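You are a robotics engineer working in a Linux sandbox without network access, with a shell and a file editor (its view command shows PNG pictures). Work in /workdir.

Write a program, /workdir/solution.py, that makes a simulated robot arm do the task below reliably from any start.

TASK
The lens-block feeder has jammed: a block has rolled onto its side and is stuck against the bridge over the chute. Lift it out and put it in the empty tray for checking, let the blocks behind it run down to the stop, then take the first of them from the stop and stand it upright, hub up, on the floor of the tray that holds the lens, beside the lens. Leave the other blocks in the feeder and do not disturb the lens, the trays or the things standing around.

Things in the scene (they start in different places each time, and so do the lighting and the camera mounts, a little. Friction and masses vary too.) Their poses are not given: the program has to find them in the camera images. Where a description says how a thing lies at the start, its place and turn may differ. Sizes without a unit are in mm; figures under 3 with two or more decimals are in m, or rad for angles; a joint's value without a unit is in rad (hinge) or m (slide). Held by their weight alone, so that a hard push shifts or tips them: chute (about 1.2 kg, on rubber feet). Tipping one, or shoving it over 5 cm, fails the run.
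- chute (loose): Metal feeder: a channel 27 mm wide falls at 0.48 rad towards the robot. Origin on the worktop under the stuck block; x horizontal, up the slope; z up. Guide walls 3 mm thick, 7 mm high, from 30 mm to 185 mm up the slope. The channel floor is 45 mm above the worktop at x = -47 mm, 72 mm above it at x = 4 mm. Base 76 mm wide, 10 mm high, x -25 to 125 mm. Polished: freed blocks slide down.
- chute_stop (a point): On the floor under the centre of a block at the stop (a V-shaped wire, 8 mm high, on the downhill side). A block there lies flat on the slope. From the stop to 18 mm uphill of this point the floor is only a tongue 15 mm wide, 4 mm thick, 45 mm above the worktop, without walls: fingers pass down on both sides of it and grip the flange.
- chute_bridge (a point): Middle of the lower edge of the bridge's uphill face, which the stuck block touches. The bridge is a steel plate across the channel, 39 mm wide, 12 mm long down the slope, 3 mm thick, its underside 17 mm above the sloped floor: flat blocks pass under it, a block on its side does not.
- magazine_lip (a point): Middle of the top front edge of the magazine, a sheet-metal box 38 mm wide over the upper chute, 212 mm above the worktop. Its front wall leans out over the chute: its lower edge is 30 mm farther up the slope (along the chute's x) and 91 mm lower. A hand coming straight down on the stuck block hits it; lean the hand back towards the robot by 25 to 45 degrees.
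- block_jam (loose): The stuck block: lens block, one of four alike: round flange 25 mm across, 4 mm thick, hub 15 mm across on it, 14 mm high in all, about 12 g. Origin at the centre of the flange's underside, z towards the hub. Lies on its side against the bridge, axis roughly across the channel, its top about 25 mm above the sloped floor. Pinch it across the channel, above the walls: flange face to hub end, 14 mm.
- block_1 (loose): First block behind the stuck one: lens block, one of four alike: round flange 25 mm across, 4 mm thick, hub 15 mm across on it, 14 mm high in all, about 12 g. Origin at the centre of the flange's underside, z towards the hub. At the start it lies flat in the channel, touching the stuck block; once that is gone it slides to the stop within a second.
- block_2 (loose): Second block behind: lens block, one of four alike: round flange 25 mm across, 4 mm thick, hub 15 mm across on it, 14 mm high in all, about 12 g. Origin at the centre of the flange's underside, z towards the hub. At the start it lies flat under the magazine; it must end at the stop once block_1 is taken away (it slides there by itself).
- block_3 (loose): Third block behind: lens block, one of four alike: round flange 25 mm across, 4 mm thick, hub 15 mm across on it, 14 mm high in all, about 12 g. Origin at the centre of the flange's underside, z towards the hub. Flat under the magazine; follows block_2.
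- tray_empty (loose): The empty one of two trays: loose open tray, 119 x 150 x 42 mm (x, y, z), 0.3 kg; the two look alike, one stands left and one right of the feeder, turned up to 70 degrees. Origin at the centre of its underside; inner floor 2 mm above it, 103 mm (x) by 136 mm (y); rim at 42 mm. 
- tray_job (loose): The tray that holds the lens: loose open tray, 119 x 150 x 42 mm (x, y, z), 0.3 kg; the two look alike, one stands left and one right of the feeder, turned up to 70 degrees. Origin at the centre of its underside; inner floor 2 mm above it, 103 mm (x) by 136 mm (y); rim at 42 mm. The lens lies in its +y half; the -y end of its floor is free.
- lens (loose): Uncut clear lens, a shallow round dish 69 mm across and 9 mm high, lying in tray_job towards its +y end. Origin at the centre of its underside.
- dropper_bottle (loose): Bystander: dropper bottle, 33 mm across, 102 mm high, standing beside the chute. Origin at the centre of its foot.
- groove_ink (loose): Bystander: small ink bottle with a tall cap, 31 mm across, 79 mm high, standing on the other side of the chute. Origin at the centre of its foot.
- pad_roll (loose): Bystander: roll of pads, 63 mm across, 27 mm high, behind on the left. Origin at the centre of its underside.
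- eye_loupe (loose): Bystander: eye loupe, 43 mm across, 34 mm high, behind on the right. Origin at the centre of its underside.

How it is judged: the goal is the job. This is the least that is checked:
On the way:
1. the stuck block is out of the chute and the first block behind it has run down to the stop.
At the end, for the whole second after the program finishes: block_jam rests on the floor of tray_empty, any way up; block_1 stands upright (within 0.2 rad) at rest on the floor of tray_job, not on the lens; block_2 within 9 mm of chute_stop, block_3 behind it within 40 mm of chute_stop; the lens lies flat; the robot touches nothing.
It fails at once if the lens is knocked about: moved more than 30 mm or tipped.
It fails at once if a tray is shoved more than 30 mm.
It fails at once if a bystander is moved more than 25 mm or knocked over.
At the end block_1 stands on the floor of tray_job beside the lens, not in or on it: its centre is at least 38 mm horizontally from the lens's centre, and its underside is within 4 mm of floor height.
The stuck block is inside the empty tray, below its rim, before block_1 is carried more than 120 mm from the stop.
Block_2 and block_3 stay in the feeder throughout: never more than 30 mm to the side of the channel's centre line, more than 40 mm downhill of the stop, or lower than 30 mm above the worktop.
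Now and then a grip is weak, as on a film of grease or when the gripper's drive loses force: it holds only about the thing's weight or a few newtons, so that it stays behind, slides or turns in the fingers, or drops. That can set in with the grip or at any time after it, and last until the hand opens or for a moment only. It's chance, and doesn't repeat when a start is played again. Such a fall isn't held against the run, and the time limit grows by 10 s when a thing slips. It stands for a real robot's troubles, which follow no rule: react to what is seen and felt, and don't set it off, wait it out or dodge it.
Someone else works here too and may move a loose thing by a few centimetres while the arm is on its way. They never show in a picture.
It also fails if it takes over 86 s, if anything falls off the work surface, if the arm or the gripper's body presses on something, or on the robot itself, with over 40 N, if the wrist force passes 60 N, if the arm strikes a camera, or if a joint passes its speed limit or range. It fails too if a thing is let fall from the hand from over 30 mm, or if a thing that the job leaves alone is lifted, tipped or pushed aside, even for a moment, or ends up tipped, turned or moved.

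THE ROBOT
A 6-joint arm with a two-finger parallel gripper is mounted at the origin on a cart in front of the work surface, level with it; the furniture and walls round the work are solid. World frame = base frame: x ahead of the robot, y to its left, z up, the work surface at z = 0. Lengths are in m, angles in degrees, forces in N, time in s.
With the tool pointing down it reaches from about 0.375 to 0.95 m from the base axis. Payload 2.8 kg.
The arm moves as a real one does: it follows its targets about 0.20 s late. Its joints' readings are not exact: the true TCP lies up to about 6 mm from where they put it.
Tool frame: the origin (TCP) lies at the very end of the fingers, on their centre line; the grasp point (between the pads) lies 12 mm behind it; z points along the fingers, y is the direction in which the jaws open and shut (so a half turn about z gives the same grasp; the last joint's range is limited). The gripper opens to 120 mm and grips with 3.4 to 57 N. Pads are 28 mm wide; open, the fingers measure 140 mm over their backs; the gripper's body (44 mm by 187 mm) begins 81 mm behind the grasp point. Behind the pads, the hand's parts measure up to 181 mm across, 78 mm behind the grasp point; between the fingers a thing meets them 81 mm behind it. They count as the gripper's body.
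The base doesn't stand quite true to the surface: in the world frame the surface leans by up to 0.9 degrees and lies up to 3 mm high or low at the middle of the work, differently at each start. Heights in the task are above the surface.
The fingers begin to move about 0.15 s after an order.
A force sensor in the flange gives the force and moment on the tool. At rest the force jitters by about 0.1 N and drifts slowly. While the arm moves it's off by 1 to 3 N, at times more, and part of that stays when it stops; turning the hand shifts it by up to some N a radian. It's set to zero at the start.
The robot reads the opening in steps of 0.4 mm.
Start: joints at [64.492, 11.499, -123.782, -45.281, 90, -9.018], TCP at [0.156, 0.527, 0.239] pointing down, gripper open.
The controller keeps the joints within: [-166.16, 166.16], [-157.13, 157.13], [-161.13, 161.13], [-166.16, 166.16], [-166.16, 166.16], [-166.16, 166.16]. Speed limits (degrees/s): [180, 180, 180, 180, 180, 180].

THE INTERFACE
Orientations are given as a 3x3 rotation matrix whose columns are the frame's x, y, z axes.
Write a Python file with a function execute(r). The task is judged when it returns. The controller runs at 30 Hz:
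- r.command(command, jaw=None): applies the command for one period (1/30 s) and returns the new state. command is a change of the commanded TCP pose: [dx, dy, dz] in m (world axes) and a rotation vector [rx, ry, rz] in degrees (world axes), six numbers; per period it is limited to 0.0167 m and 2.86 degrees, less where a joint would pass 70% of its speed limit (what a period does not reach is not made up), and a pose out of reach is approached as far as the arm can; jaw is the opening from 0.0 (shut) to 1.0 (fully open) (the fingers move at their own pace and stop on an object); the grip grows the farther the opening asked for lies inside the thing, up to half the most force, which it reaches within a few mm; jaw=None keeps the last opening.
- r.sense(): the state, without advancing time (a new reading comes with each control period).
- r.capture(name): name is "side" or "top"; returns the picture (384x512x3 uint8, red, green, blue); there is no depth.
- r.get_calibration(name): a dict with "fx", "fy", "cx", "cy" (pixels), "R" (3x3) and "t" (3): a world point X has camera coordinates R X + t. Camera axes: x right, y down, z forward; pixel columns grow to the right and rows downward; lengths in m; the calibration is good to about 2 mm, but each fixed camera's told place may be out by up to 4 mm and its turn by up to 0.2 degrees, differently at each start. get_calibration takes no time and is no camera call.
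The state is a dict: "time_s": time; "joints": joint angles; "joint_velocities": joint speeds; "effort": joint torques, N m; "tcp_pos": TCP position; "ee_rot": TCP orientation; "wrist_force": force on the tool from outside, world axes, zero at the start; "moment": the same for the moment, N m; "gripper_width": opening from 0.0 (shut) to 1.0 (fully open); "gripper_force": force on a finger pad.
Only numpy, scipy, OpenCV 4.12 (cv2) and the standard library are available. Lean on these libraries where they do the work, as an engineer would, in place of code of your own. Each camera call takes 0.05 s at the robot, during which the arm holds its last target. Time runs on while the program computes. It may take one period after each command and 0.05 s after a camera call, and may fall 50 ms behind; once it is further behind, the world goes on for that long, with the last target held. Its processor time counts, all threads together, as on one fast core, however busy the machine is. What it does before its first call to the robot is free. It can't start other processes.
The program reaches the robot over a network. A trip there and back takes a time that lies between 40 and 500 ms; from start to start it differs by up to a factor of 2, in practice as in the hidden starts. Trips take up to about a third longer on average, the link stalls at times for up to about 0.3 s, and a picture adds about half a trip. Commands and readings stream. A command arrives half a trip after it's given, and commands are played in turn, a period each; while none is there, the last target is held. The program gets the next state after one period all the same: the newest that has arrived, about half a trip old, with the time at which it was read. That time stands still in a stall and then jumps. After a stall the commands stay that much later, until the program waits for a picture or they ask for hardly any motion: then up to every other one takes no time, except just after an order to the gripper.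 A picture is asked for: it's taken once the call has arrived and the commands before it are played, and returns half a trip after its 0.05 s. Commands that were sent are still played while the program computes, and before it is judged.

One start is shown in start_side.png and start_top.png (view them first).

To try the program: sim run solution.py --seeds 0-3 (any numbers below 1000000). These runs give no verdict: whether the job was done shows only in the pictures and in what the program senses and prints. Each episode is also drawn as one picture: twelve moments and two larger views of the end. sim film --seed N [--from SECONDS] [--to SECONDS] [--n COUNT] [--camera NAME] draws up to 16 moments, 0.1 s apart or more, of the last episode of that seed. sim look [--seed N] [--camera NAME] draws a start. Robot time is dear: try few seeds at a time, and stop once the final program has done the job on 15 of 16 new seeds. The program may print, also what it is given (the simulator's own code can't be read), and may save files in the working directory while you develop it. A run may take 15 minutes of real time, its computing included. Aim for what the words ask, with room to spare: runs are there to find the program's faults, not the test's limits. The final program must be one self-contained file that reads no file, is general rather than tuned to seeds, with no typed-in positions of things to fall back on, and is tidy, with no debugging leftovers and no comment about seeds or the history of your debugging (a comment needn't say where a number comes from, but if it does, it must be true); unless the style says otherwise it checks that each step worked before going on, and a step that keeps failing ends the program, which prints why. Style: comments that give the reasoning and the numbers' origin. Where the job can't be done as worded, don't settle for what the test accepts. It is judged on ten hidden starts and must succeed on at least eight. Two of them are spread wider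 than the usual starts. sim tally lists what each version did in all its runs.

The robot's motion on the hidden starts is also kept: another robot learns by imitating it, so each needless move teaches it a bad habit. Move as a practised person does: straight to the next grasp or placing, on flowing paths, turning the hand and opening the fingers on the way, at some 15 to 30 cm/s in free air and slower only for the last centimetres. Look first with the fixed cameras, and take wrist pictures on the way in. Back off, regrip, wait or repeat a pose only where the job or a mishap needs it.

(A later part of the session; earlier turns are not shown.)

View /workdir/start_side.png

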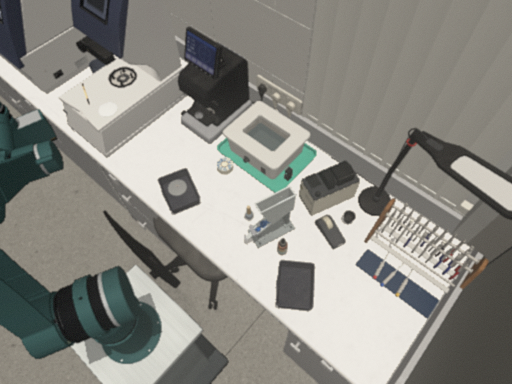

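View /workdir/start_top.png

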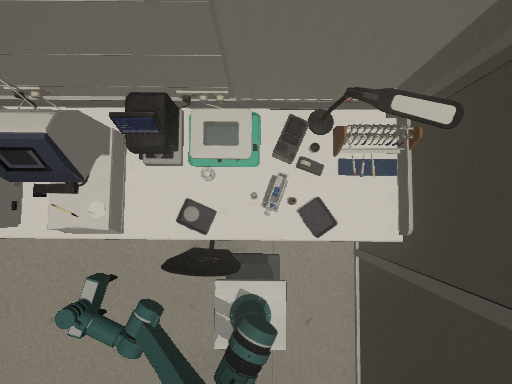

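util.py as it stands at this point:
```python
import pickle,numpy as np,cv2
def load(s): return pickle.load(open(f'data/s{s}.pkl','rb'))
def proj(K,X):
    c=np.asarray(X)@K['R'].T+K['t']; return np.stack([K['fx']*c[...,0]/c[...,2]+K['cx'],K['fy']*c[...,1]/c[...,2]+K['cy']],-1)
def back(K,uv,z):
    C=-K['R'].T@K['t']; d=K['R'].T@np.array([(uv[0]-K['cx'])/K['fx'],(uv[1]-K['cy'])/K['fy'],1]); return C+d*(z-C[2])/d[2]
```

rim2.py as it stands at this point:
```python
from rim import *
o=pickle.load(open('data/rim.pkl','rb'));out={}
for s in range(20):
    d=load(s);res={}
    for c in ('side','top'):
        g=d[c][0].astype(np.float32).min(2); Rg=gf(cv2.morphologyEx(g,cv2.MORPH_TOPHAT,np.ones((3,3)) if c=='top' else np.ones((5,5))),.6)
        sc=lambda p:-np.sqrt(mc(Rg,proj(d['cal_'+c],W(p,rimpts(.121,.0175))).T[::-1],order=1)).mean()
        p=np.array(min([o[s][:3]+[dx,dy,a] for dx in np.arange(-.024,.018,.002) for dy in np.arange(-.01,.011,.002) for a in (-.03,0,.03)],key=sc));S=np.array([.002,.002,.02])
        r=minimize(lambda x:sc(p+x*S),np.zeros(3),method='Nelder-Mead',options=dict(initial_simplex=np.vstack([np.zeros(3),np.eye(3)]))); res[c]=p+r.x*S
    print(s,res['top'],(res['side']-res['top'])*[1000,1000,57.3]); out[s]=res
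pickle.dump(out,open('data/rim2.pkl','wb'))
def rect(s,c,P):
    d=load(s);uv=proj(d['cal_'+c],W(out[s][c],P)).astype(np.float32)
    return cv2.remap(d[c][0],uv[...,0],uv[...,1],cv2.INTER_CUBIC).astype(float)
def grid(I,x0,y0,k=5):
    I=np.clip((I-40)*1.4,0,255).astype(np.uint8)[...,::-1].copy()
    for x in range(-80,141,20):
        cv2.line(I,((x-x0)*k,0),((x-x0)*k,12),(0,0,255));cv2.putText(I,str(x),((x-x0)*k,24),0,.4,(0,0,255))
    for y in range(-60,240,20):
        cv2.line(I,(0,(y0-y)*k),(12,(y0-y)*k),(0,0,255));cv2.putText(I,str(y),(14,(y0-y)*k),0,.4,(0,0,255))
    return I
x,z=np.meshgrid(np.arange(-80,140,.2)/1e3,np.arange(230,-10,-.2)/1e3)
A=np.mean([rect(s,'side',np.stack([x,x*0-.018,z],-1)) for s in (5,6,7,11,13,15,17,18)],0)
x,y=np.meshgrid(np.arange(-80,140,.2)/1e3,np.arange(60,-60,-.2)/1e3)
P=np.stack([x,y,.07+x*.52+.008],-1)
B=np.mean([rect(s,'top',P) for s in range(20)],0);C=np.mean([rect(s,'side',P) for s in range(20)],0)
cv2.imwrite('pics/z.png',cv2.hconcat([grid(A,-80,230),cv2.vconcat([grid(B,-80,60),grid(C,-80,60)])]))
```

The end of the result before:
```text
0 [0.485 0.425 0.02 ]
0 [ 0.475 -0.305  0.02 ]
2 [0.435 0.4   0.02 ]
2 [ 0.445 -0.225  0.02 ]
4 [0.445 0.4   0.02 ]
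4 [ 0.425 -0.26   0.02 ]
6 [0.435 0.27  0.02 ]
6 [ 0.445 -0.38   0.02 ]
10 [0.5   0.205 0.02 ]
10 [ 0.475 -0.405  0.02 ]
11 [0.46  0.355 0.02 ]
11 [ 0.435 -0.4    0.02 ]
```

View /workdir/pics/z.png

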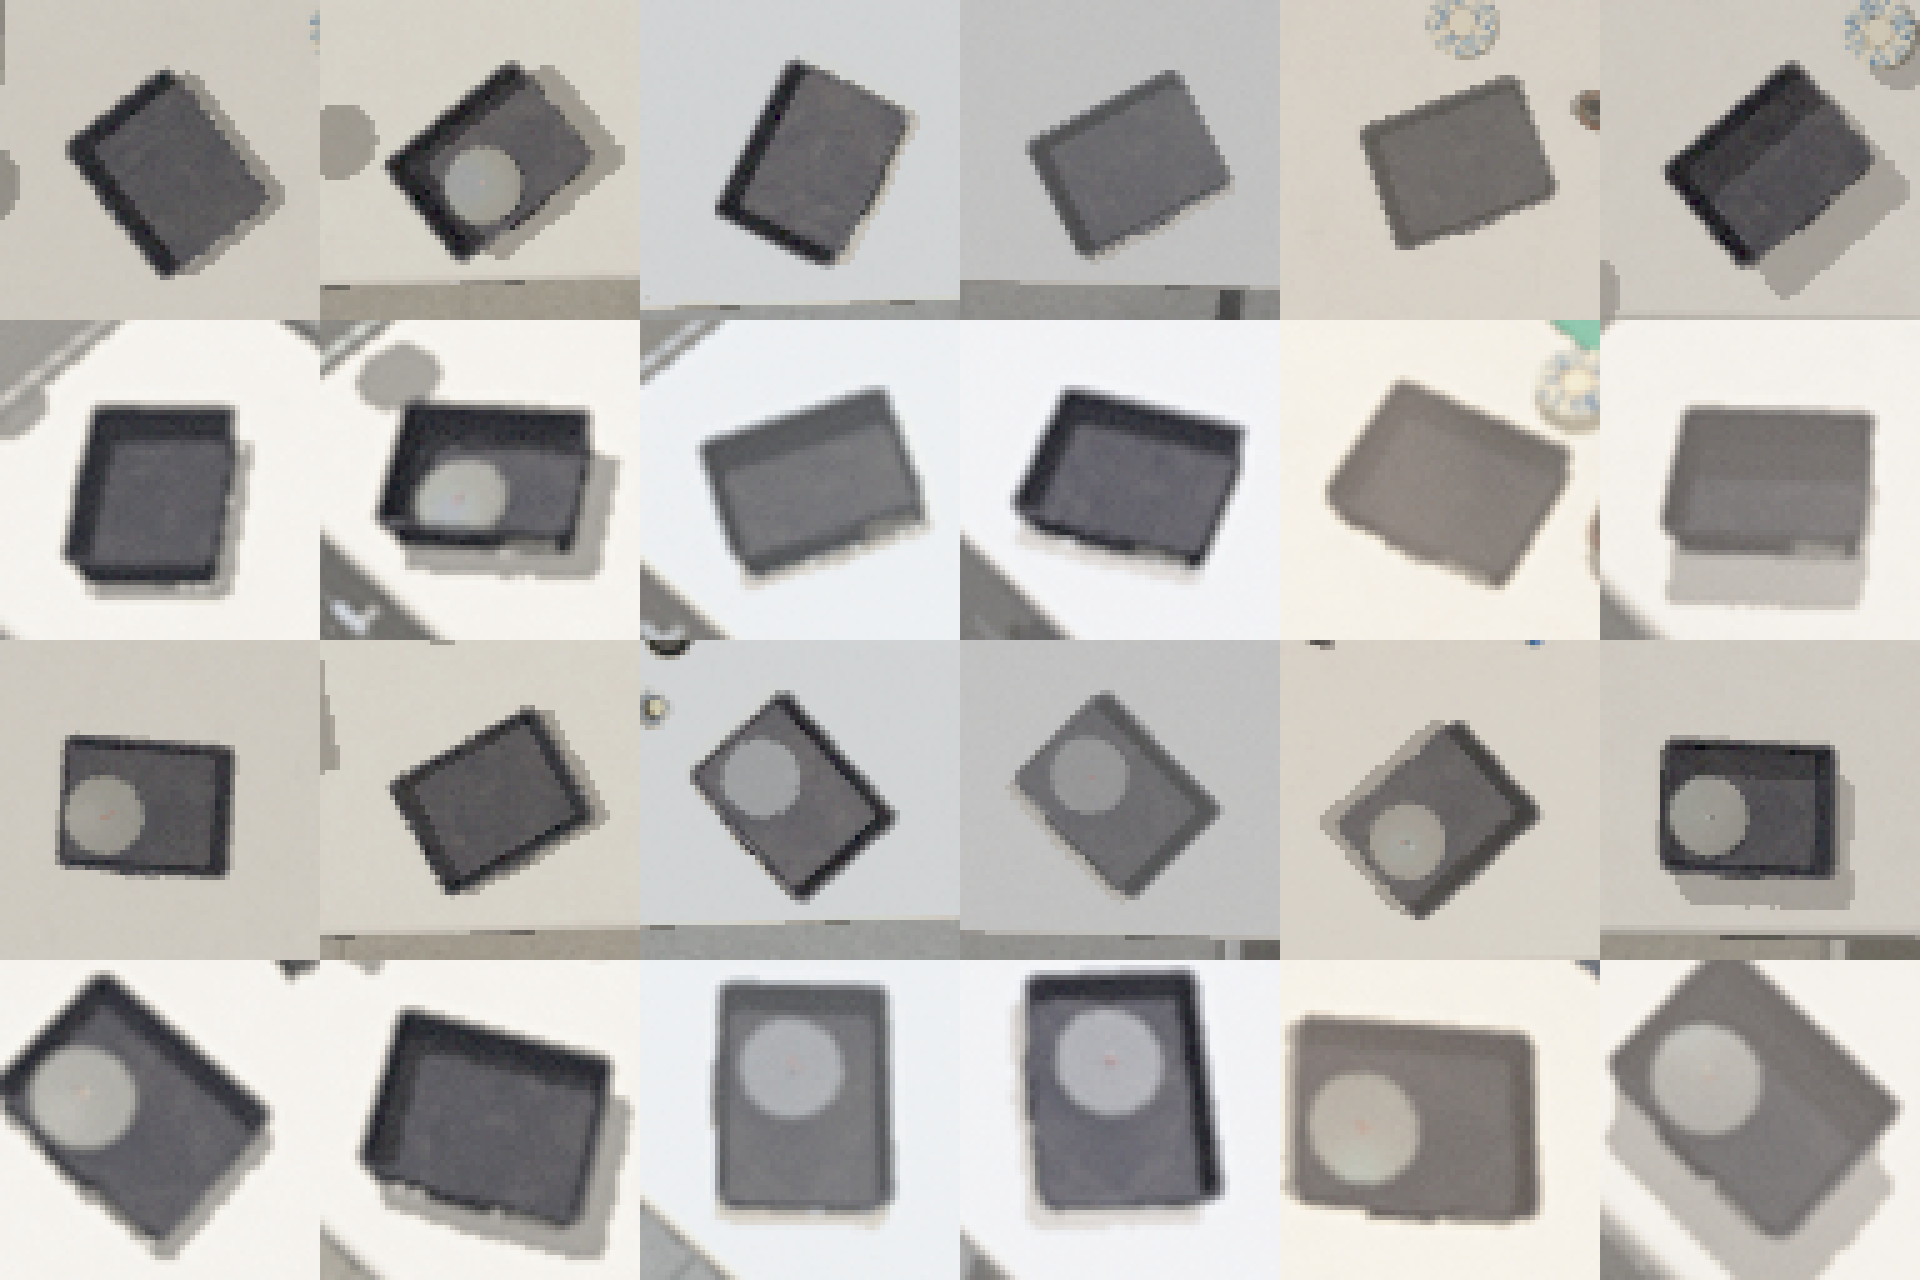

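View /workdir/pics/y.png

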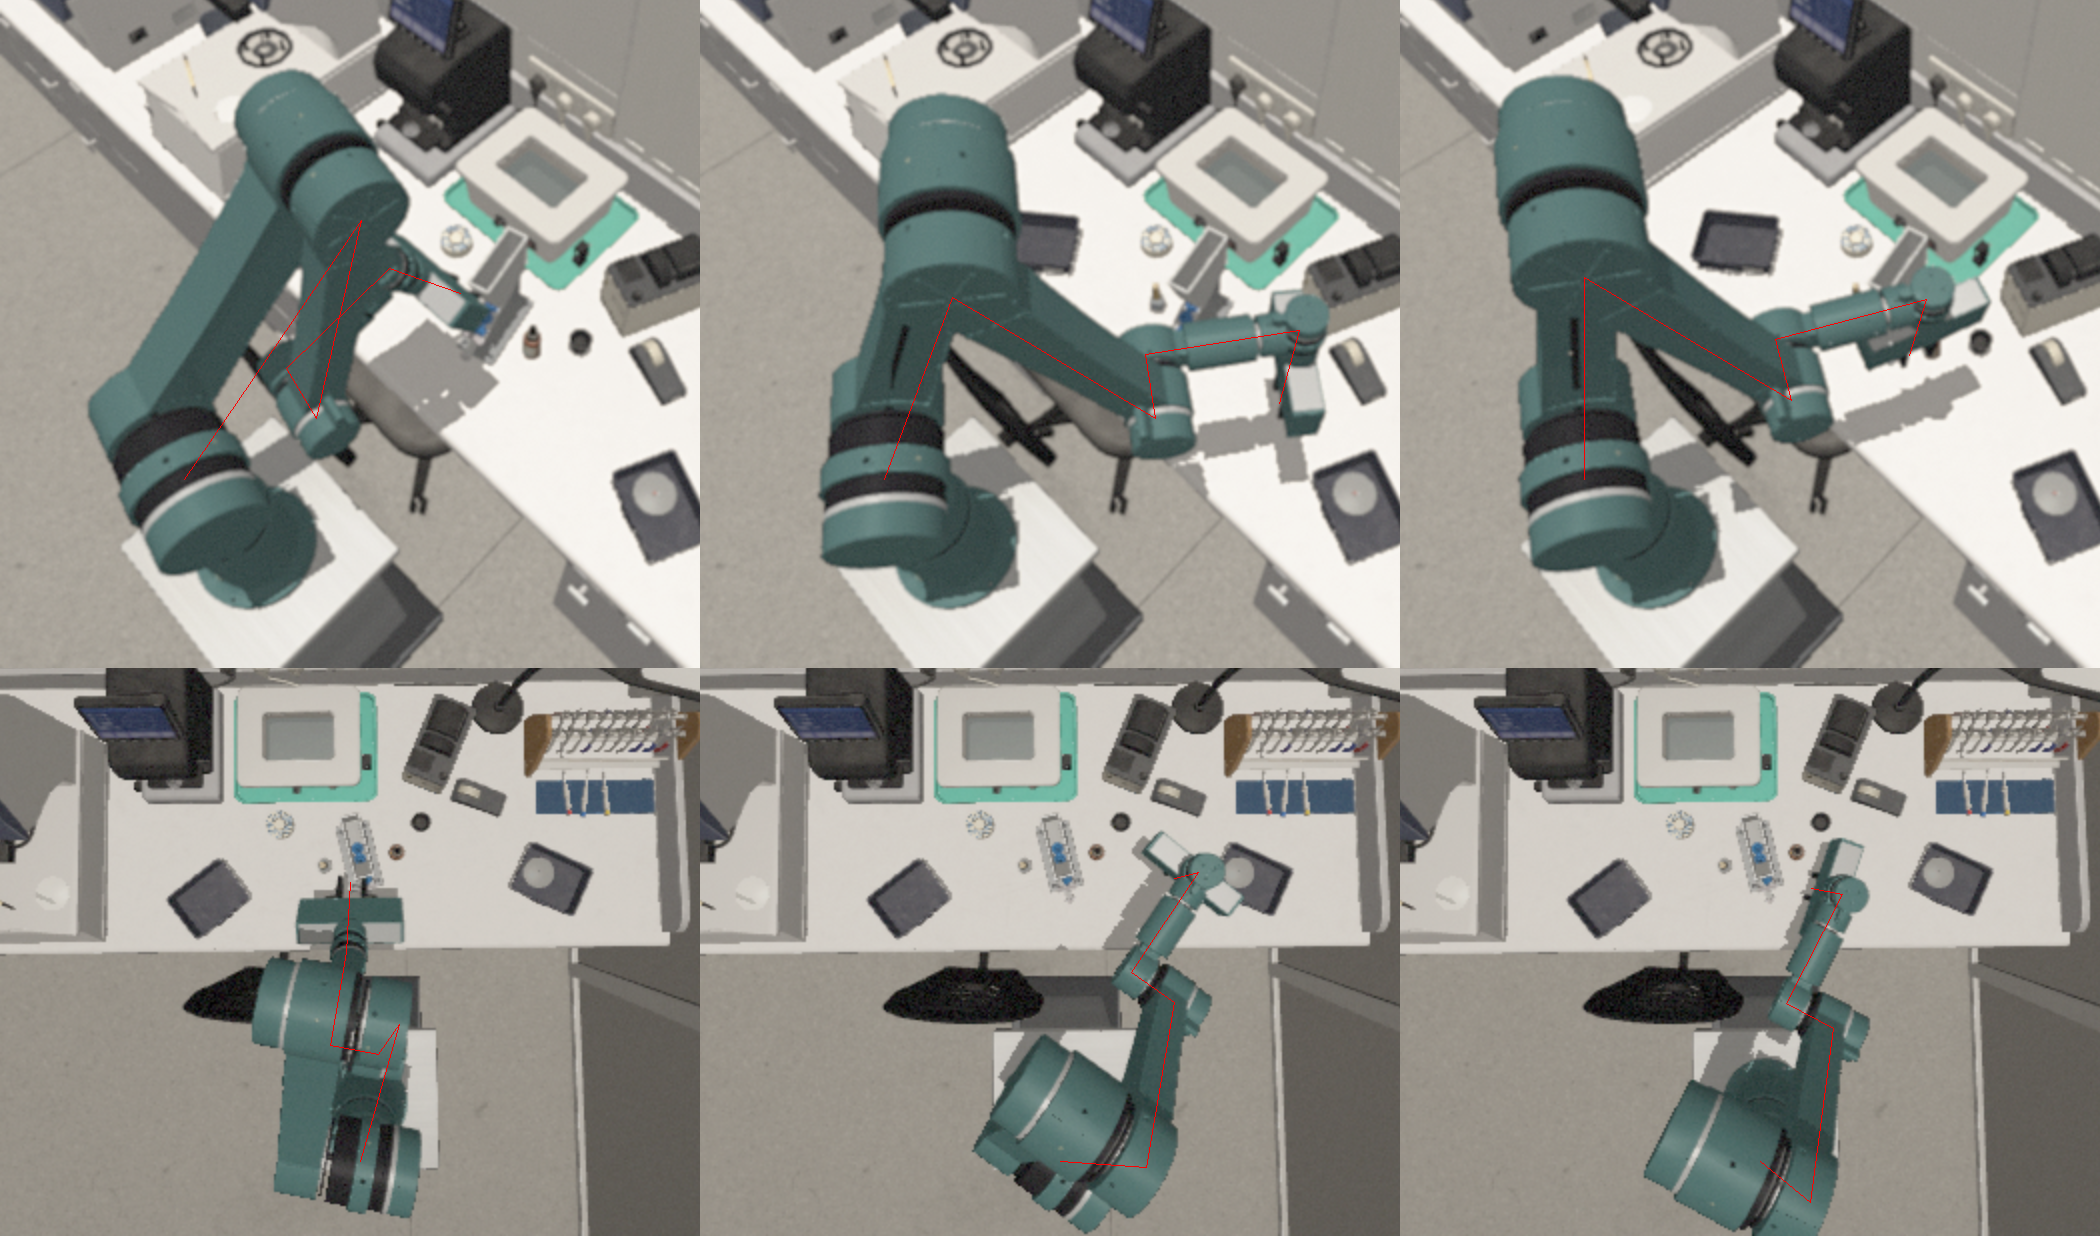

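```bash
cd /workdir; cat > p1.py <<'E'
"""Clear the jammed lens-block feeder and set the next block beside the lens.

The fixed cameras give about 4 mm per pixel and, like the arm's readings, are out by
several mm, while the grasps allow about 4 mm. So known shapes are fitted to the pictures
to a fraction of a pixel, the hand is measured in the same pictures, and one least-squares
survey turns all of it into the arm's own coordinates.

Lengths are in m, angles in rad. A hand pose is (x, y, z, yaw, lean): the fingertips' place,
the heading of the hand, and how far it leans back from that heading about the jaws' axis.
"""
from itertools import product

import cv2
import numpy as np
from scipy.ndimage import convolve1d, gaussian_filter, map_coordinates
from scipy.optimize import least_squares
from scipy.spatial.transform import Rotation

MM = 1e-3
DEG = np.pi / 180
CAMERAS = ("top", "side")
UP = np.array([0.0, 0.0, 1.0])


class Failed(Exception):
    """A step could not be done; the message says why."""


# ---------------------------------------------------------------- the arm's geometry

# Link lengths, fitted to logged joint and TCP readings.
SHOULDER, UPPER_ARM, FOREARM = 0.32986, 0.41934, 0.36902
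WRIST_OFFSET, WRIST_LINK, TOOL = 0.08624, 0.19996, 0.24006
# The task's start joints: the controller's first target, from which the arm sags a little.
START_JOINTS = np.array([64.492, 11.499, -123.782, -45.281, 90, -9.018]) * DEG


def turn(axis, angle):
    """Rotation matrix about axis 0, 1 or 2."""
    i, j = (axis + 1) % 3, (axis + 2) % 3
    m = np.eye(3)
    m[i, i] = m[j, j] = np.cos(angle)
    m[j, i] = np.sin(angle)
    m[i, j] = -m[j, i]
    return m


def wrap(angle, period=2 * np.pi):
    return (angle + period / 2) % period - period / 2


def hand_rotation(yaw, lean):
    return turn(2, yaw) @ turn(1, -lean) @ np.diag([1.0, -1.0, -1.0])


def forward(q):
    """Shoulder, elbow, three wrist points and TCP; the six joint axes; the tool's rotation."""
    r1 = turn(2, q[0])
    r2 = r1 @ turn(1, q[1])
    r3 = r2 @ turn(1, -q[2])
    r4 = r3 @ turn(1, q[3])
    r5 = r4 @ turn(2, q[4])
    points = np.cumsum([SHOULDER * UP, UPPER_ARM * r2[:, 2], FOREARM * r3[:, 2],
                        WRIST_OFFSET * r1[:, 1], WRIST_LINK * r4[:, 2], -TOOL * r5[:, 1]], axis=0)
    axes = np.array([UP, r1[:, 1], -r1[:, 1], r1[:, 1], r4[:, 2], -r5[:, 1]])
    return points, axes, r5 @ turn(1, -q[5]) @ np.array([[0, -1, 0], [0, 0, -1], [1, 0, 0]])


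def inverse(pose):
    """Joint angles for a hand pose, with the elbow up as at the start."""
    rot = hand_rotation(*pose[3:])
    wrist = pose[:3] - TOOL * rot[:, 2]
    q1 = np.arctan2(wrist[1], wrist[0]) - np.arcsin(min(1, WRIST_OFFSET / np.hypot(*wrist[:2])))
    wrist, rot = turn(2, -q1) @ wrist, turn(2, -q1) @ rot
    pitch = np.arctan2(-rot[2, 2], rot[0, 2])
    link = np.array([np.sin(pitch), 0, np.cos(pitch)])
    x, _, z = wrist - WRIST_LINK * link - SHOULDER * UP
    bend = np.arccos(np.clip((x * x + z * z - UPPER_ARM**2 - FOREARM**2) / (2 * UPPER_ARM * FOREARM), -1, 1))
    q2 = np.arctan2(x, z) - np.arctan2(FOREARM * np.sin(bend), UPPER_ARM + FOREARM * np.cos(bend))
    return np.array([q1, q2, -bend, pitch - q2 - bend, np.arccos(-rot[1, 2]),
                     np.arctan2(-link @ rot[:, 1], link @ rot[:, 0])])


def reachable(pose, margin=2 * DEG):
    """The work lies close to the base, so the elbow and joint 4 run near their limits."""
    limits = np.array([166.16, 157.13, 161.13, 166.16, 166.16, 166.16]) * DEG
    return bool(np.all(np.abs(inverse(pose)) < limits - margin))


def arm_jacobian(q, point):
    """How a point on the hand moves with each joint."""
    points, axes, _ = forward(q)
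    return np.cross(axes, point - points[[0, 0, 1, 2, 3, 4]]).T


# ---------------------------------------------------------------- shapes

def box(xs, ys, zs):
    return np.array(list(product(xs, ys, zs)), float)


def placed(pose, points):
    """Points of a thing that stands at pose (x, y, yaw); pose may be an array of poses."""
    x, y, yaw = np.moveaxis(np.asarray(pose, float)[..., None, :3], -1, 0)
    px, py, pz = np.moveaxis(np.asarray(points, float), -1, 0)
    return np.stack([x + px * np.cos(yaw) - py * np.sin(yaw),
                     y + px * np.sin(yaw) + py * np.cos(yaw), pz + 0 * x], axis=-1)


def outline(half_x, half_y, count):
    """Evenly spaced points on a centred rectangle, clear of its corners, and their outward normals."""
    points, normals = [], []
    for sign, t in product((-1, 1), np.linspace(-0.85, 0.85, count)):
        points += [(sign * half_x, t * half_y, 0), (t * half_x, sign * half_y, 0)]
        normals += [(sign, 0, 0), (0, sign, 0)]
    return np.array(points), np.array(normals, float)


def block_parts(origin, rot):
    """Flange and hub of a lens block, each as the corners of a convex solid."""
    ring = np.exp(2j * np.pi * np.arange(20) / 20)
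    return [np.array([(radius * c.real, radius * c.imag, z) for c in ring for z in heights]) * MM @ rot.T + origin
            for radius, heights in ((12.5, (0, 4)), (7.5, (4, 14)))]


SLOPE = 0.48
SLOPE_ROT = turn(1, -SLOPE)
SIDE_TILT = np.arctan2(5, 10)   # a block on its side rests on the edges of flange and hub


def on_slope(s, y=0.0, n=0.0):
    """Chute coordinates of a point s mm up the slope from the stop wire and n mm above the floor."""
    return (np.array([-47.0, 0, 45]) + SLOPE_ROT @ (s, y, n)) * MM


# Places along the slope, mm. The task puts the floor under the stuck block at x = 4 mm; a flat
# block's flange reaches in under the stuck one's, hence the short first gap.
S_STOP, S_JAM, S_BEHIND = 12.5, 57.5, 78.3
# The magazine's top edge (middle of the sheet) and the bridge, measured in pictures.
RIM_FRONT, RIM_BACK, RIM_HALF, RIM_Z = 3 * MM, 124 * MM, 17.5 * MM, 212 * MM
RIM_CENTRE = np.array([(RIM_FRONT + RIM_BACK) / 2, 0, RIM_Z])
RIM = outline((RIM_BACK - RIM_FRONT) / 2, RIM_HALF, 22)[0] + RIM_CENTRE
BRIDGE = np.array([on_slope(*c) for c in box((34, 46), (-19.5, 19.5), (17, 20))])


def chute_screens():
    """The parts of the feeder that can hide a block: bridge and magazine walls."""
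    front = [(RIM_FRONT, RIM_Z), (RIM_FRONT + 30 * MM, RIM_Z - 91 * MM)]
    side = [front[0], (RIM_FRONT + 38 * MM, 97 * MM), (RIM_BACK, 120 * MM), (RIM_BACK, RIM_Z)]
    return [BRIDGE,
            np.array([(x + dx * MM, y * MM, z) for x, z in front for dx in (-1.5, 1.5) for y in (-19, 19)]),
            *(np.array([(x, sign * y * MM, z) for x, z in side for y in (16, 19)]) for sign in (-1, 1))]


def flat_blocks(first, count):
    return [block_parts(on_slope(first + 25 * k), SLOPE_ROT) for k in range(count)]


def jammed_block(side):
    """The stuck block, tipped on to its hub, which points to the channel's side +1 or -1."""
    return block_parts(on_slope(S_JAM, -side, 13), SLOPE_ROT @ turn(0, -side * (np.pi / 2 + SIDE_TILT)))


# The gripper's body in the tool frame and the pale plate on its back, measured in pictures.
BODY_X, BODY_Y, BODY_Z = (-22 * MM, 22 * MM), (-91 * MM, 91 * MM), (-182 * MM, -98 * MM)
PLATE = box((-19.5 * MM, 19.5 * MM), (-88 * MM, 88 * MM), BODY_Z[:1])
BODY_CENTRE = np.array([0, 0, np.mean(BODY_Z)])


# ---------------------------------------------------------------- pictures

def blueness(rgb):
    """Zero on greys, green and the teal arm, and nearly proportional to the blue in a pixel."""
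    return rgb @ np.float32([-0.3, -0.7, 1.0])


def tealness(rgb):
    return rgb @ np.float32([-1.0, 0.7, 0.3])


class View:
    """One picture with its calibration and the arm's place when it was taken."""

    def __init__(self, name, image, calibration, state):
        self.name = name
        self.rot, self.shift = np.array(calibration["R"]), np.array(calibration["t"])
        self.focal = np.array([calibration["fx"], calibration["fy"]])
        self.middle = np.array([calibration["cx"], calibration["cy"]])
        self.eye = -self.rot.T @ self.shift
        self.joints = np.array(state["joints"]) * DEG
        self.tcp, self.tool = np.array(state["tcp_pos"]), np.array(state["ee_rot"])
        self.arm, self.hidden = self.occlusion(image.shape[:2], state["gripper_width"] * 120 * MM)
        # White balance on the worktop, the commonest bright thing in the work area.
        rgb = image.astype(np.float32)
        u, v = self.pixels(box(np.arange(0.36, 0.6, 0.01), np.arange(-0.5, 0.5, 0.01), [0])).astype(int).T
        samples = rgb[v, u][~self.hidden[v, u]]
        white = np.median(samples[samples.sum(1) >= np.median(samples.sum(1))], axis=0)
        self.rgb = rgb / white
        self.grey = self.rgb.mean(2)

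    def pixels(self, points):
        c = points @ self.rot.T + self.shift
        return c[..., :2] / c[..., 2:] * self.focal + self.middle

    def at_height(self, pixel, z):
        ray = self.rot.T @ np.r_[(pixel - self.middle) / self.focal, 1]
        return self.eye + ray * (z - self.eye[2]) / ray[2]

    def sample(self, image, points):
        """Interpolated values of an image at world points."""
        return map_coordinates(image, np.moveaxis(self.pixels(points)[..., ::-1], -1, 0), order=1, mode="nearest")

    def occlusion(self, shape, opening):
        """Generous masks of the pixels behind the arm, and behind the arm or the hand."""
        (shoulder, elbow, wrist1, wrist2, wrist3, _), axes, _ = forward(self.joints)
        across, along = axes[1], axes[5]
        mask = np.zeros(shape, np.uint8)
        for a, b, radius in ((shoulder + 0.11 * across, elbow + 0.11 * across, 0.065),
                             (elbow - 0.03 * across, elbow + 0.19 * across, 0.075),
                             (elbow, wrist1, 0.055),
                             (wrist1 - 0.06 * across, wrist2 + 0.045 * across, 0.048),
                             (wrist2, wrist3, 0.043),
                             (wrist3 - 0.045 * along, wrist3 + 0.06 * along, 0.041)):
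            ring = Rotation.from_rotvec(np.outer(np.arange(12) * np.pi / 6, (b - a) / np.linalg.norm(b - a)))
            spoke = np.cross(b - a, (0.3, 0.5, 0.8))
            spokes = ring.apply(radius * spoke / np.linalg.norm(spoke))
            fill(mask, self.pixels(np.vstack([a + spokes, b + spokes])), 1)
        arm = mask > 0
        reach = opening / 2 + 18 * MM
        for part in (box((-0.031, 0.031), (-0.102, 0.102), (-0.19, -0.083)),
                     box((-0.022, 0.022), (-reach, reach), (-0.09, 0.006))):
            fill(mask, self.pixels(self.tcp + part @ self.tool.T), 1)
        return arm, mask > 0


def fill(canvas, corners, value):
    hull = cv2.convexHull(np.round(corners * 16).astype(np.int32))
    cv2.fillConvexPoly(canvas, hull, int(value), shift=4)


def grid_search(score, pose, spans, steps):
    """The best of a grid of poses, and its score; score takes all poses at once."""
    axes = [np.arange(-round(span / step), round(span / step) + 1) * step for span, step in zip(spans, steps)]
    poses = pose + np.stack(np.meshgrid(*axes), axis=-1).reshape(-1, 3)
    scores = score(poses)
    return poses[np.argmax(scores)], scores.max()


def polish(score, pose):
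    """Refines a pose that is good to a pixel down to 0.1 mm."""
    for step in (1.6, 0.6, 0.25, 0.1):
        steps = np.array([MM, MM, 0.8 * DEG]) * step
        pose, best = grid_search(score, pose, 2 * steps, steps)
    return pose, best


def match(view, feature, parts, ignore, reach):
    """Slides a drawing of convex parts over a colour feature of the picture.

    parts are (corners, layer) in painting order; layer 0 only hides. Each layer's brightness is
    fitted freely, so the lighting drops out. Returns the shift in pixels and the share of the
    feature's variance that the drawing explains (0 if too little of it is in sight).
    """
    fine, pad = 6, reach + 4
    corners = view.pixels(np.vstack([c for c, layer in parts if layer]))
    low = np.floor(corners.min(0)).astype(int) - pad
    size = np.ceil(corners.max(0)).astype(int) + pad - low
    if np.any(low < 0) or np.any(low + size > feature.shape[::-1]):
        return np.zeros(2), 0.0
    canvas = np.zeros(size[::-1] * fine, np.uint8)
    for c, layer in parts:
        fill(canvas, (view.pixels(c) - low + 0.5) * fine - 0.5, layer)
    window = np.s_[low[1]:low[1] + size[1], low[0]:low[0] + size[0]]
    # The side camera is blurred; the top one is sharp and jagged, so it is smoothed here.
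    seen = cv2.GaussianBlur(feature[window], (0, 0), 0.6 if view.name == "top" else 0.3)
    drawn = cv2.resize(np.float32(canvas > 0), tuple(size), interpolation=cv2.INTER_AREA)
    use = (cv2.dilate(drawn, np.ones((2 * reach + 3,) * 2)) > 0) & ~ignore[window]
    if drawn[use].sum() < max(4, 0.25 * drawn.sum()):
        return np.zeros(2), 0.0
    layers = [cv2.GaussianBlur(np.float32(canvas == k), (0, 0), 0.75 * fine) for k in np.unique(canvas) if k]
    where, values = np.array(np.nonzero(use)), seen[use]

    def residual(shift):
        at = (where - shift[::-1, None] + 0.5) * fine - 0.5
        basis = np.array([map_coordinates(a, at, order=1) for a in layers] + [np.ones(len(values))])
        return values - np.linalg.solve(basis @ basis.T + 1e-3 * np.eye(len(basis)), basis @ values) @ basis

    starts = box(*[np.arange(-(reach // 2), reach // 2 + 1) * 2] * 2, [0])[:, :2]
    start = min(starts, key=lambda s: np.sum(residual(s) ** 2))
    fit = least_squares(residual, start, xtol=1e-3, ftol=1e-4, max_nfev=10)
    return fit.x, 1 - 2 * fit.cost / np.sum((values - values.mean()) ** 2)


def hand_shift(view):
    """How far the teal body of the gripper appears from where the readings put it."""
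    eye = view.tool.T @ (view.eye - view.tcp)
    faces = [box(BODY_X, BODY_Y, BODY_Z[:1]),
             box([BODY_X[int(eye[0] > 0)]], BODY_Y, BODY_Z), box(BODY_X, [BODY_Y[int(eye[1] > 0)]], BODY_Z)]
    showing = [True, abs(eye[0]) > BODY_X[1], abs(eye[1]) > BODY_Y[1]]
    parts = [(face, k + 1) for k, face in enumerate(faces) if showing[k]] + [(PLATE, 0)]
    teal = tealness(view.rgb)
    # The mat at the back of the bench is green too, but brighter and yellower.
    mat = cv2.dilate(np.uint8((teal > 0.1) & (view.rgb[..., 1] - view.rgb[..., 2] > 0.06)), np.ones((3, 3)))
    return match(view, teal, [(view.tcp + c @ view.tool.T, k) for c, k in parts], view.arm | (mat > 0), 4)


def blocks_shift(view, chute, blocks):
    """How far the blocks in the feeder appear from where the chute's pose puts them."""
    eye = turn(2, -chute[2]) @ (view.eye - (*chute[:2], 0))
    near_wall = np.array([on_slope(*c) for c in box((30, 185), np.sign(eye[1]) * np.array([13.5, 16.5]), (0, 7))])
    parts = [(part, k + 1) for k, block in enumerate(blocks) for part in block]
    parts += [(screen, 0) for screen in [near_wall] + chute_screens()]
    return match(view, blueness(view.rgb), [(placed(chute, c), k) for c, k in parts], view.hidden, 1)


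def rim_scorer(view):
    """Scores chute poses by how well the magazine's rim falls on thin bright lines."""
    size = 3 if view.name == "top" else 5
    ridge = gaussian_filter(cv2.morphologyEx(view.rgb.min(2), cv2.MORPH_TOPHAT, np.ones((size, size))), 0.6)
    ridge = np.sqrt(np.where(view.hidden, 0, ridge))
    return lambda poses: view.sample(ridge, placed(poses, RIM)).mean(-1)


def find_chute(views):
    """Rough pose of the feeder: blue blobs propose places, the magazine's rim decides."""
    top = views["top"]
    blue = gaussian_filter(blueness(top.rgb), 1.5)
    scorers = [rim_scorer(view) for view in views.values()]
    blocks = np.array([on_slope(s, n=10) for s in (S_JAM, S_BEHIND + 27, S_BEHIND + 50)])
    # The cameras disagree by up to two pixels, so each may shift the rim on its own.
    slack = box(*[np.arange(-9, 10, 3) * MM] * 2, [0])
    candidates = []
    peaks = (blue == cv2.dilate(blue, np.ones((9, 9)))) & (blue > 0.05)
    for v, u in zip(*np.nonzero(peaks)):
        x, y, _ = top.at_height(np.array([u, v]), blocks[2, 2])
        if 0.4 < x < 0.75 and abs(y) < 0.3:
            pose, _ = grid_search(lambda p: np.sqrt(np.maximum(top.sample(blue, placed(p, blocks)), 0)).sum(-1),
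                                  np.array([x - 0.03, y, 0]), (0.05, 0.05, 45 * DEG), (3 * MM, 3 * MM, 3 * DEG))
            for yaw in np.arange(-15, 16, 3) * DEG:
                swung = pose + (0, 0, yaw)
                swung[:2] += placed(pose, blocks[1])[0, :2] - placed(swung, blocks[1])[0, :2]
                candidates.append((sum(score(swung + slack).max() for score in scorers), tuple(swung)))
    if not candidates:
        raise Failed("no blue blocks in sight")
    return np.array(max(candidates)[1])


def fit_rim(view, pose, span, swing):
    """The chute's pose as one camera sees it, and the fit's score."""
    score = rim_scorer(view)
    pose, _ = grid_search(score, pose, (span, span, swing), (3 * MM, 3 * MM, 3 * DEG))
    return polish(score, pose)


TRAY_RIM, TRAY_FLOOR, TRAY_HEIGHT = np.array([58.5, 75]) * MM, np.array([51.5, 68]) * MM, 42 * MM
TRAY_FOOT = TRAY_FLOOR + 2 * MM
LENS_RADIUS = 34.5 * MM


def tray_scorer(view, near):
    """Scores tray poses by the dark-to-light step across the tray's silhouette."""
    rim, normals = outline(*TRAY_RIM, 12)
    rim[:, 2] = TRAY_HEIGHT
    foot = outline(*TRAY_FOOT, 12)[0]
    level = gaussian_filter(np.log(np.maximum(view.grey, 0.05)), 0.5)
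    level[view.hidden] = np.nan
    lean = (view.eye - (*near[:2], 0)) / view.eye[2]

    def score(poses):
        outward = placed(poses * (0, 0, 1), normals)
        # A wall that faces the camera shows its foot beyond the rim.
        shows_foot = (outward @ lean * TRAY_HEIGHT > TRAY_RIM[0] - TRAY_FOOT[0])[..., None]
        edge = np.where(shows_foot, placed(poses, foot), placed(poses, rim))
        step = view.sample(level, edge + 3 * MM * outward) - view.sample(level, edge - 3 * MM * outward)
        return np.nan_to_num(np.tanh(step)).mean(-1)
    return score


def fit_tray(view, pose, span, swing):
    score = tray_scorer(view, pose)
    pose, _ = grid_search(score, pose, (span, span, swing), (4 * MM, 4 * MM, 4 * DEG))
    return polish(score, pose)


def find_tray(top, chute, side):
    """Pose of the tray on one side of the feeder: a dark patch with a tray's outline."""
    xs, ys = np.arange(0.37, 0.65, 5 * MM), chute[1] + side * np.arange(0.12, 0.6, 5 * MM)
    ys = ys[np.abs(ys) < 0.53]
    grey = top.sample(top.grey, box(xs, ys, [0.02])).reshape(len(xs), len(ys))
    patch = cv2.blur(np.maximum(grey, 0.5), (22, 22), borderType=cv2.BORDER_REPLICATE)
    minima = np.argwhere(patch == cv2.erode(patch, np.ones((21, 21))))
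    fits = []
    for i, j in sorted(minima, key=lambda m: patch[tuple(m)])[:3]:
        pose = np.array([xs[i], ys[j], 0])
        pose, _ = grid_search(tray_scorer(top, pose), pose, (0.035, 0.035, 90 * DEG), (7 * MM, 7 * MM, 9 * DEG))
        fits.append(fit_tray(top, pose, 8 * MM, 8 * DEG))
    pose, score = max(fits, key=lambda fit: fit[1])
    if score < 0.15:
        raise Failed("a tray was not found")
    return pose


def find_lens(view, tray):
    """The brightest lens-sized disc on a tray's floor: its place in the tray and its contrast."""
    ring = np.array([(np.cos(a), np.sin(a), 0) for a in np.arange(24) * np.pi / 12])
    spots = box(np.arange(-18, 19, 2) * MM, np.arange(-36, 37, 2) * MM, [8 * MM])[:, None]
    inner, outer = (view.sample(np.log(np.maximum(view.grey, 0.05)), placed(tray, spots + radius * ring))
                    for radius in (LENS_RADIUS - 4 * MM, LENS_RADIUS + 4 * MM))
    contrast = np.maximum(inner - outer, 0).mean(1)
    return spots[np.argmax(contrast), 0, :2], contrast.max()


def find_bottles(top, chute):
    """Places of the two bottles beside the feeder, by their warm-coloured label and cap."""
    warm = gaussian_filter(top.rgb[..., 0] - top.rgb[..., 2], 1.5)
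    bottles = []
    for side in (-1, 1):
        spots = placed(chute, box(np.arange(-0.06, 0.13, 2 * MM), side * np.arange(0.05, 0.15, 2 * MM), [0.065]))
        bottles.append(spots[np.argmax(top.sample(warm, spots)), :2])
    return np.array(bottles)

E
cat > t1.py <<'E'
from p1 import *
from util import load
import time,pickle
np.set_printoptions(precision=2,suppress=True,linewidth=220)
o=pickle.load(open('data/rim2.pkl','rb'));T=[];SS=[]
for s in range(20):
    d=load(s);t=time.process_time()
    V={c:View(c,d[c][0],d['cal_'+c],d['s0']) for c in CAMERAS}
    ch=find_chute(V);t1=time.process_time()
    F={c:fit_rim(V[c],ch,.012,3*DEG) for c in CAMERAS}
    B={(c,sd):blocks_shift(V[c],F[c][0],[jammed_block(sd)]+flat_blocks(S_BEHIND,3)) for c in CAMERAS for sd in (-1,1)};t2=time.process_time()
    tr=[find_tray(V['top'],ch,sd) for sd in (1,-1)]
    ts=[fit_tray(V['side'],p,.012,0) for p in tr]
    L=[find_lens(V['top'],p) for p in tr]
    bt=find_bottles(V['top'],F['top'][0])
    print(s,np.array([t1-t,t2-t1,time.process_time()-t2]),'rim',np.array([F[c][1] for c in CAMERAS]),*[(F[c][0]-o[s][c])*[1e3,1e3,57] for c in CAMERAS],'blk',*[np.r_[B[c,-1][0],B[c,-1][1],B[c,1][1]] for c in CAMERAS])
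    print('     tray',*[np.r_[(a[0]-b)*[1e3,1e3,57],a[1],fit_tray(V['top'],b,0,0)[1]] for a,b in zip(ts,tr)],(F['side'][0]-F['top'][0])*[1e3,1e3,57],*[np.r_[l[0]*1e3,l[1]] for l in L])
    I=cv2.resize(d['top'][0][...,::-1],None,fx=2,fy=2);v=V['top']
    pts=[placed(F['top'][0],RIM)]+[placed(p,outline(*TRAY_RIM,12)[0]+.042*UP) for p in tr]+[np.c_[bt,[.065]*2]]
    for p in np.vstack(pts): cv2.circle(I,tuple((v.pixels(p)*2+1).astype(int)),1,(0,0,255),-1)
    T.append(I[290:500,250:750])
cv2.imwrite('pics/z.png',cv2.vconcat([cv2.hconcat(T[i*4:i*4+4]) for i in range(5)]))
E
OMP_NUM_THREADS=1 python3 t1.py
```

View /workdir/pics/z.png

```text
0 [0.14 0.06 0.25] rim [0.38 0.37] [-2.88 -0.69 -0.17] [-2.31 -0.6  -0.03] blk [-0.08  0.23  0.95  0.73] [-0.02  0.14  0.83  0.64]
     tray [-7.5  -5.35  0.4   0.52  0.57] [-8.35  0.85  0.08  0.63  0.7 ] [-4.35  4.1  -0.12] [-14.    32.     0.31] [-10.    30.     0.73]
1 [0.1  0.06 0.32] rim [0.27 0.33] [-3.07  0.29  0.02] [-0.96 -0.17  0.36] blk [-0.01  0.02  0.9   0.7 ] [0.31 0.22 0.88 0.56]
     tray [ 0.25 -4.7   0.28  0.6   0.71] [ 0.9  -9.6   1.55  0.34  0.32] [ 3.   -6.55  0.72] [-16.    34.     0.27] [18.    2.    0.31]
2 [0.1  0.06 0.3 ] rim [0.32 0.51] [-2.68 -1.47  0.75] [-3.03 -0.72  0.08] blk [-0.37  0.18  0.95  0.83] [-0.19 -0.09  0.9   0.75]
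     tray [ 2.55  8.6  -0.16  0.52  0.63] [ 0.35  1.85 -0.56  0.6   0.7 ] [0.2 6.3 0. ] [-6.   26.    0.77] [-12.   -36.     0.27]
3 [0.12 0.07 0.35] rim [0.32 0.43] [-2.41 -0.48 -0.04] [-2.67 -2.72  1.2 ] blk [ 0.01 -0.17  0.96  0.82] [-0.01 -0.06  0.92  0.67]
     tray [ 1.15 -1.35 -0.2   0.6   0.65] [-3.15 -5.75  1.07  0.74  0.68] [ 1.55 -1.75  1.75] [18.   36.    0.29] [ 6.   22.    0.67]
4 [0.08 0.05 0.25] rim [0.33 0.46] [-3.1  -0.52  0.7 ] [-2.99  2.64 -1.7 ] blk [-0.01  0.16  0.96  0.84] [0.3  0.61 0.76 0.46]
     tray [-1.   -0.9  -0.28  0.48  0.69] [ 3.65 -3.9   1.07  0.56  0.71] [ 4.15  3.55 -2.83] [18.   36.    0.42] [-6.   24.    0.55]
5 [0.16 0.06 0.27] rim [0.37 0.48] [-2.8   1.48 -0.28] [-3.79 -0.73  1.43] blk [-0.24  0.1   0.94  0.69] [-0.28 -0.06  0.83  0.56]
     tray [ 0.85  1.65 -0.68  0.63  0.7 ] [-2.9  -3.4  -0.76  0.68  0.63] [ 0.9  -0.9   1.51] [16.   34.    0.41] [-14.    24.     0.71]
6 [0.13 0.05 0.25] rim [0.31 0.48] [-3.04  1.14 -0.27] [-3.52 -1.28  1.55] blk [0.01 0.21 0.94 0.83] [-0.01  0.03  0.88  0.68]
     tray [ 6.05  6.65 -0.76  0.56  0.54] [1.25 5.15 0.4  0.66 0.51] [3.9  3.9  1.67] [16.   36.    0.12] [ 0.   24.    0.39]
7 [0.13 0.06 0.31] rim [0.39 0.48] [-3.28 -0.32  1.19] [-3.24 -0.01  0.1 ] blk [-0.32 -0.05  0.95  0.82] [-0.15  0.02  0.89  0.53]
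     tray [-1.6   3.3   0.4   0.64  0.74] [-3.85 -3.9  -0.68  0.64  0.72] [-0.75  3.45 -1.11] [-18.    36.     0.36] [ 4.   26.    0.63]
8 [0.29 0.07 0.35] rim [0.47 0.41] [-3.04 -0.13 -0.18] [-2.25 -2.08  1.23] blk [0.19 0.08 0.92 0.72] [-0.15  0.22  0.81  0.66]
     tray [ 1.   -6.    0.4   0.46  0.64] [-0.45 -7.85 -0.36  0.6   0.69] [ 3.   -7.4   2.19] [-2.  30.   0.6] [ 14.   -34.     0.34]
9 [0.08 0.05 0.26] rim [0.44 0.38] [-2.86  0.07 -0.26] [-2.39 -1.9   1.12] blk [0.02 0.28 0.94 0.82] [-0.44  0.22  0.82  0.67]
     tray [-11.65   2.75  -0.4    0.43   0.7 ] [-9.25  0.6  -2.15  0.19  0.38] [-7.85  0.35  2.23] [ 8.  22.   0.7] [18.  32.   0.3]
10 [0.08 0.05 0.31] rim [0.43 0.31] [-2.88  0.03 -0.64] [-2.5  -2.16  0.87] blk [-0.17  0.36  0.9   0.66] [-0.5   0.09  0.77  0.72]
     tray [-2.4   6.65 -0.16  0.44  0.57] [-3.65  2.9   0.12  0.56  0.5 ] [1.   4.25 1.75] [16.   36.    0.07] [-2.   26.    0.51]
11 [0.19 0.08 0.39] rim [0.4  0.26] [-3.31  0.83  0.43] [-2.9  -2.    2.04] blk [0.01 0.06 0.96 0.75] [-0.02  0.02  0.88  0.71]
     tray [7.8  3.4  0.99 0.4  0.69] [ 8.9   2.65 -0.48  0.51  0.69] [9.55 0.95 1.63] [-14.    34.     0.27] [-6.   28.    0.94]
12 [0.13 0.08 0.33] rim [0.42 0.42] [-2.98 -0.42 -0.1 ] [-2.84 -2.4   1.46] blk [0.   0.   0.93 0.7 ] [0.09 0.16 0.84 0.63]
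     tray [-5.8  -1.55  0.68  0.57  0.71] [-4.95 -1.65  0.12  0.71  0.69] [-2.45 -0.05  0.92] [18.   34.    0.36] [-8.   28.    0.66]
13 [0.12 0.09 0.32] rim [0.33 0.42] [-2.97  0.06  0.73] [-3.22 -0.72  1.12] blk [-0.32  0.04  0.94  0.8 ] [-0.22  0.29  0.86  0.62]
     tray [-0.6   0.8  -0.4   0.63  0.59] [-7.15 -1.25  0.6   0.7   0.53] [-3.5  -0.2   0.92] [-2.   30.    0.56] [ 14.  -34.    0.1]
14 [0.15 0.09 0.39] rim [0.43 0.35] [-2.91  0.66 -0.28] [ 2.89 -1.1   0.6 ] blk [-0.01  0.03  0.93  0.73] [-0.02  0.03  0.89  0.78]
     tray [ 1.6  -6.75 -0.28  0.59  0.72] [-0.35 -7.15 -0.36  0.64  0.68] [ 0.8  -5.8   1.07] [-18.    32.     0.29] [ 4.  28.   0.7]
15 [0.17 0.08 0.38] rim [0.33 0.4 ] [-2.36  2.02 -0.54] [-3.88  1.35  0.47] blk [0.   0.   0.88 0.73] [-0.09  0.13  0.88  0.57]
     tray [-3.25  1.25 -0.12  0.61  0.53] [-4.1  -2.65  0.68  0.33  0.24] [-1.65 -3.35  0.72] [-16.   34.    0.1] [-18.   -32.     0.13]
16 [0.12 0.08 0.38] rim [0.43 0.37] [-3.12  0.08 -0.64] [11.47 -0.8   1.56] blk [0.05 0.04 0.92 0.74] [-0.09  0.42  0.87  0.58]
     tray [ 1.7  -1.6   0.4   0.56  0.69] [3.   0.45 0.16 0.7  0.69] [5.4  0.65 1.27] [18.   34.    0.35] [-12.    22.     0.66]
17 [0.43 0.08 0.4 ] rim [0.29 0.47] [-2.56  1.41 -0.78] [-3.6  -0.67  0.97] blk [-0.   -0.    0.95  0.89] [-0.12  0.09  0.91  0.71]
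     tray [ 0.15 -9.6  -0.64  0.37  0.28] [-1.5  -8.65 -0.48  0.64  0.54] [ 1.7  -5.95  1.47] [-10.   28.    0.5] [-16.  -34.    0.1]
18 [0.11 0.06 0.31] rim [0.31 0.4 ] [-2.73  0.21  0.48] [-1.48  4.56 -3.63] blk [-0.02 -0.14  0.96  0.82] [0.47 0.64 0.85 0.53]
     tray [-7.3  -1.35  0.08  0.62  0.68] [-4.1  -7.75 -0.56  0.68  0.7 ] [-0.4   4.65 -2.71] [-18.    36.     0.36] [-12.    28.     0.78]
19 [0.11 0.07 0.35] rim [0.33 0.45] [-3.14  0.34 -0.29] [-3.01 -0.09 -0.03] blk [-0.13 -0.23  0.88  0.7 ] [0.22 0.1  0.88 0.61]
     tray [-1.15 -2.15  0.68  0.64  0.57] [-3.55 -5.35 -0.76  0.75  0.6 ] [ 1.8  -4.05  1.39] [-4.   24.    0.47] [-16.   -34.     0.46]
```

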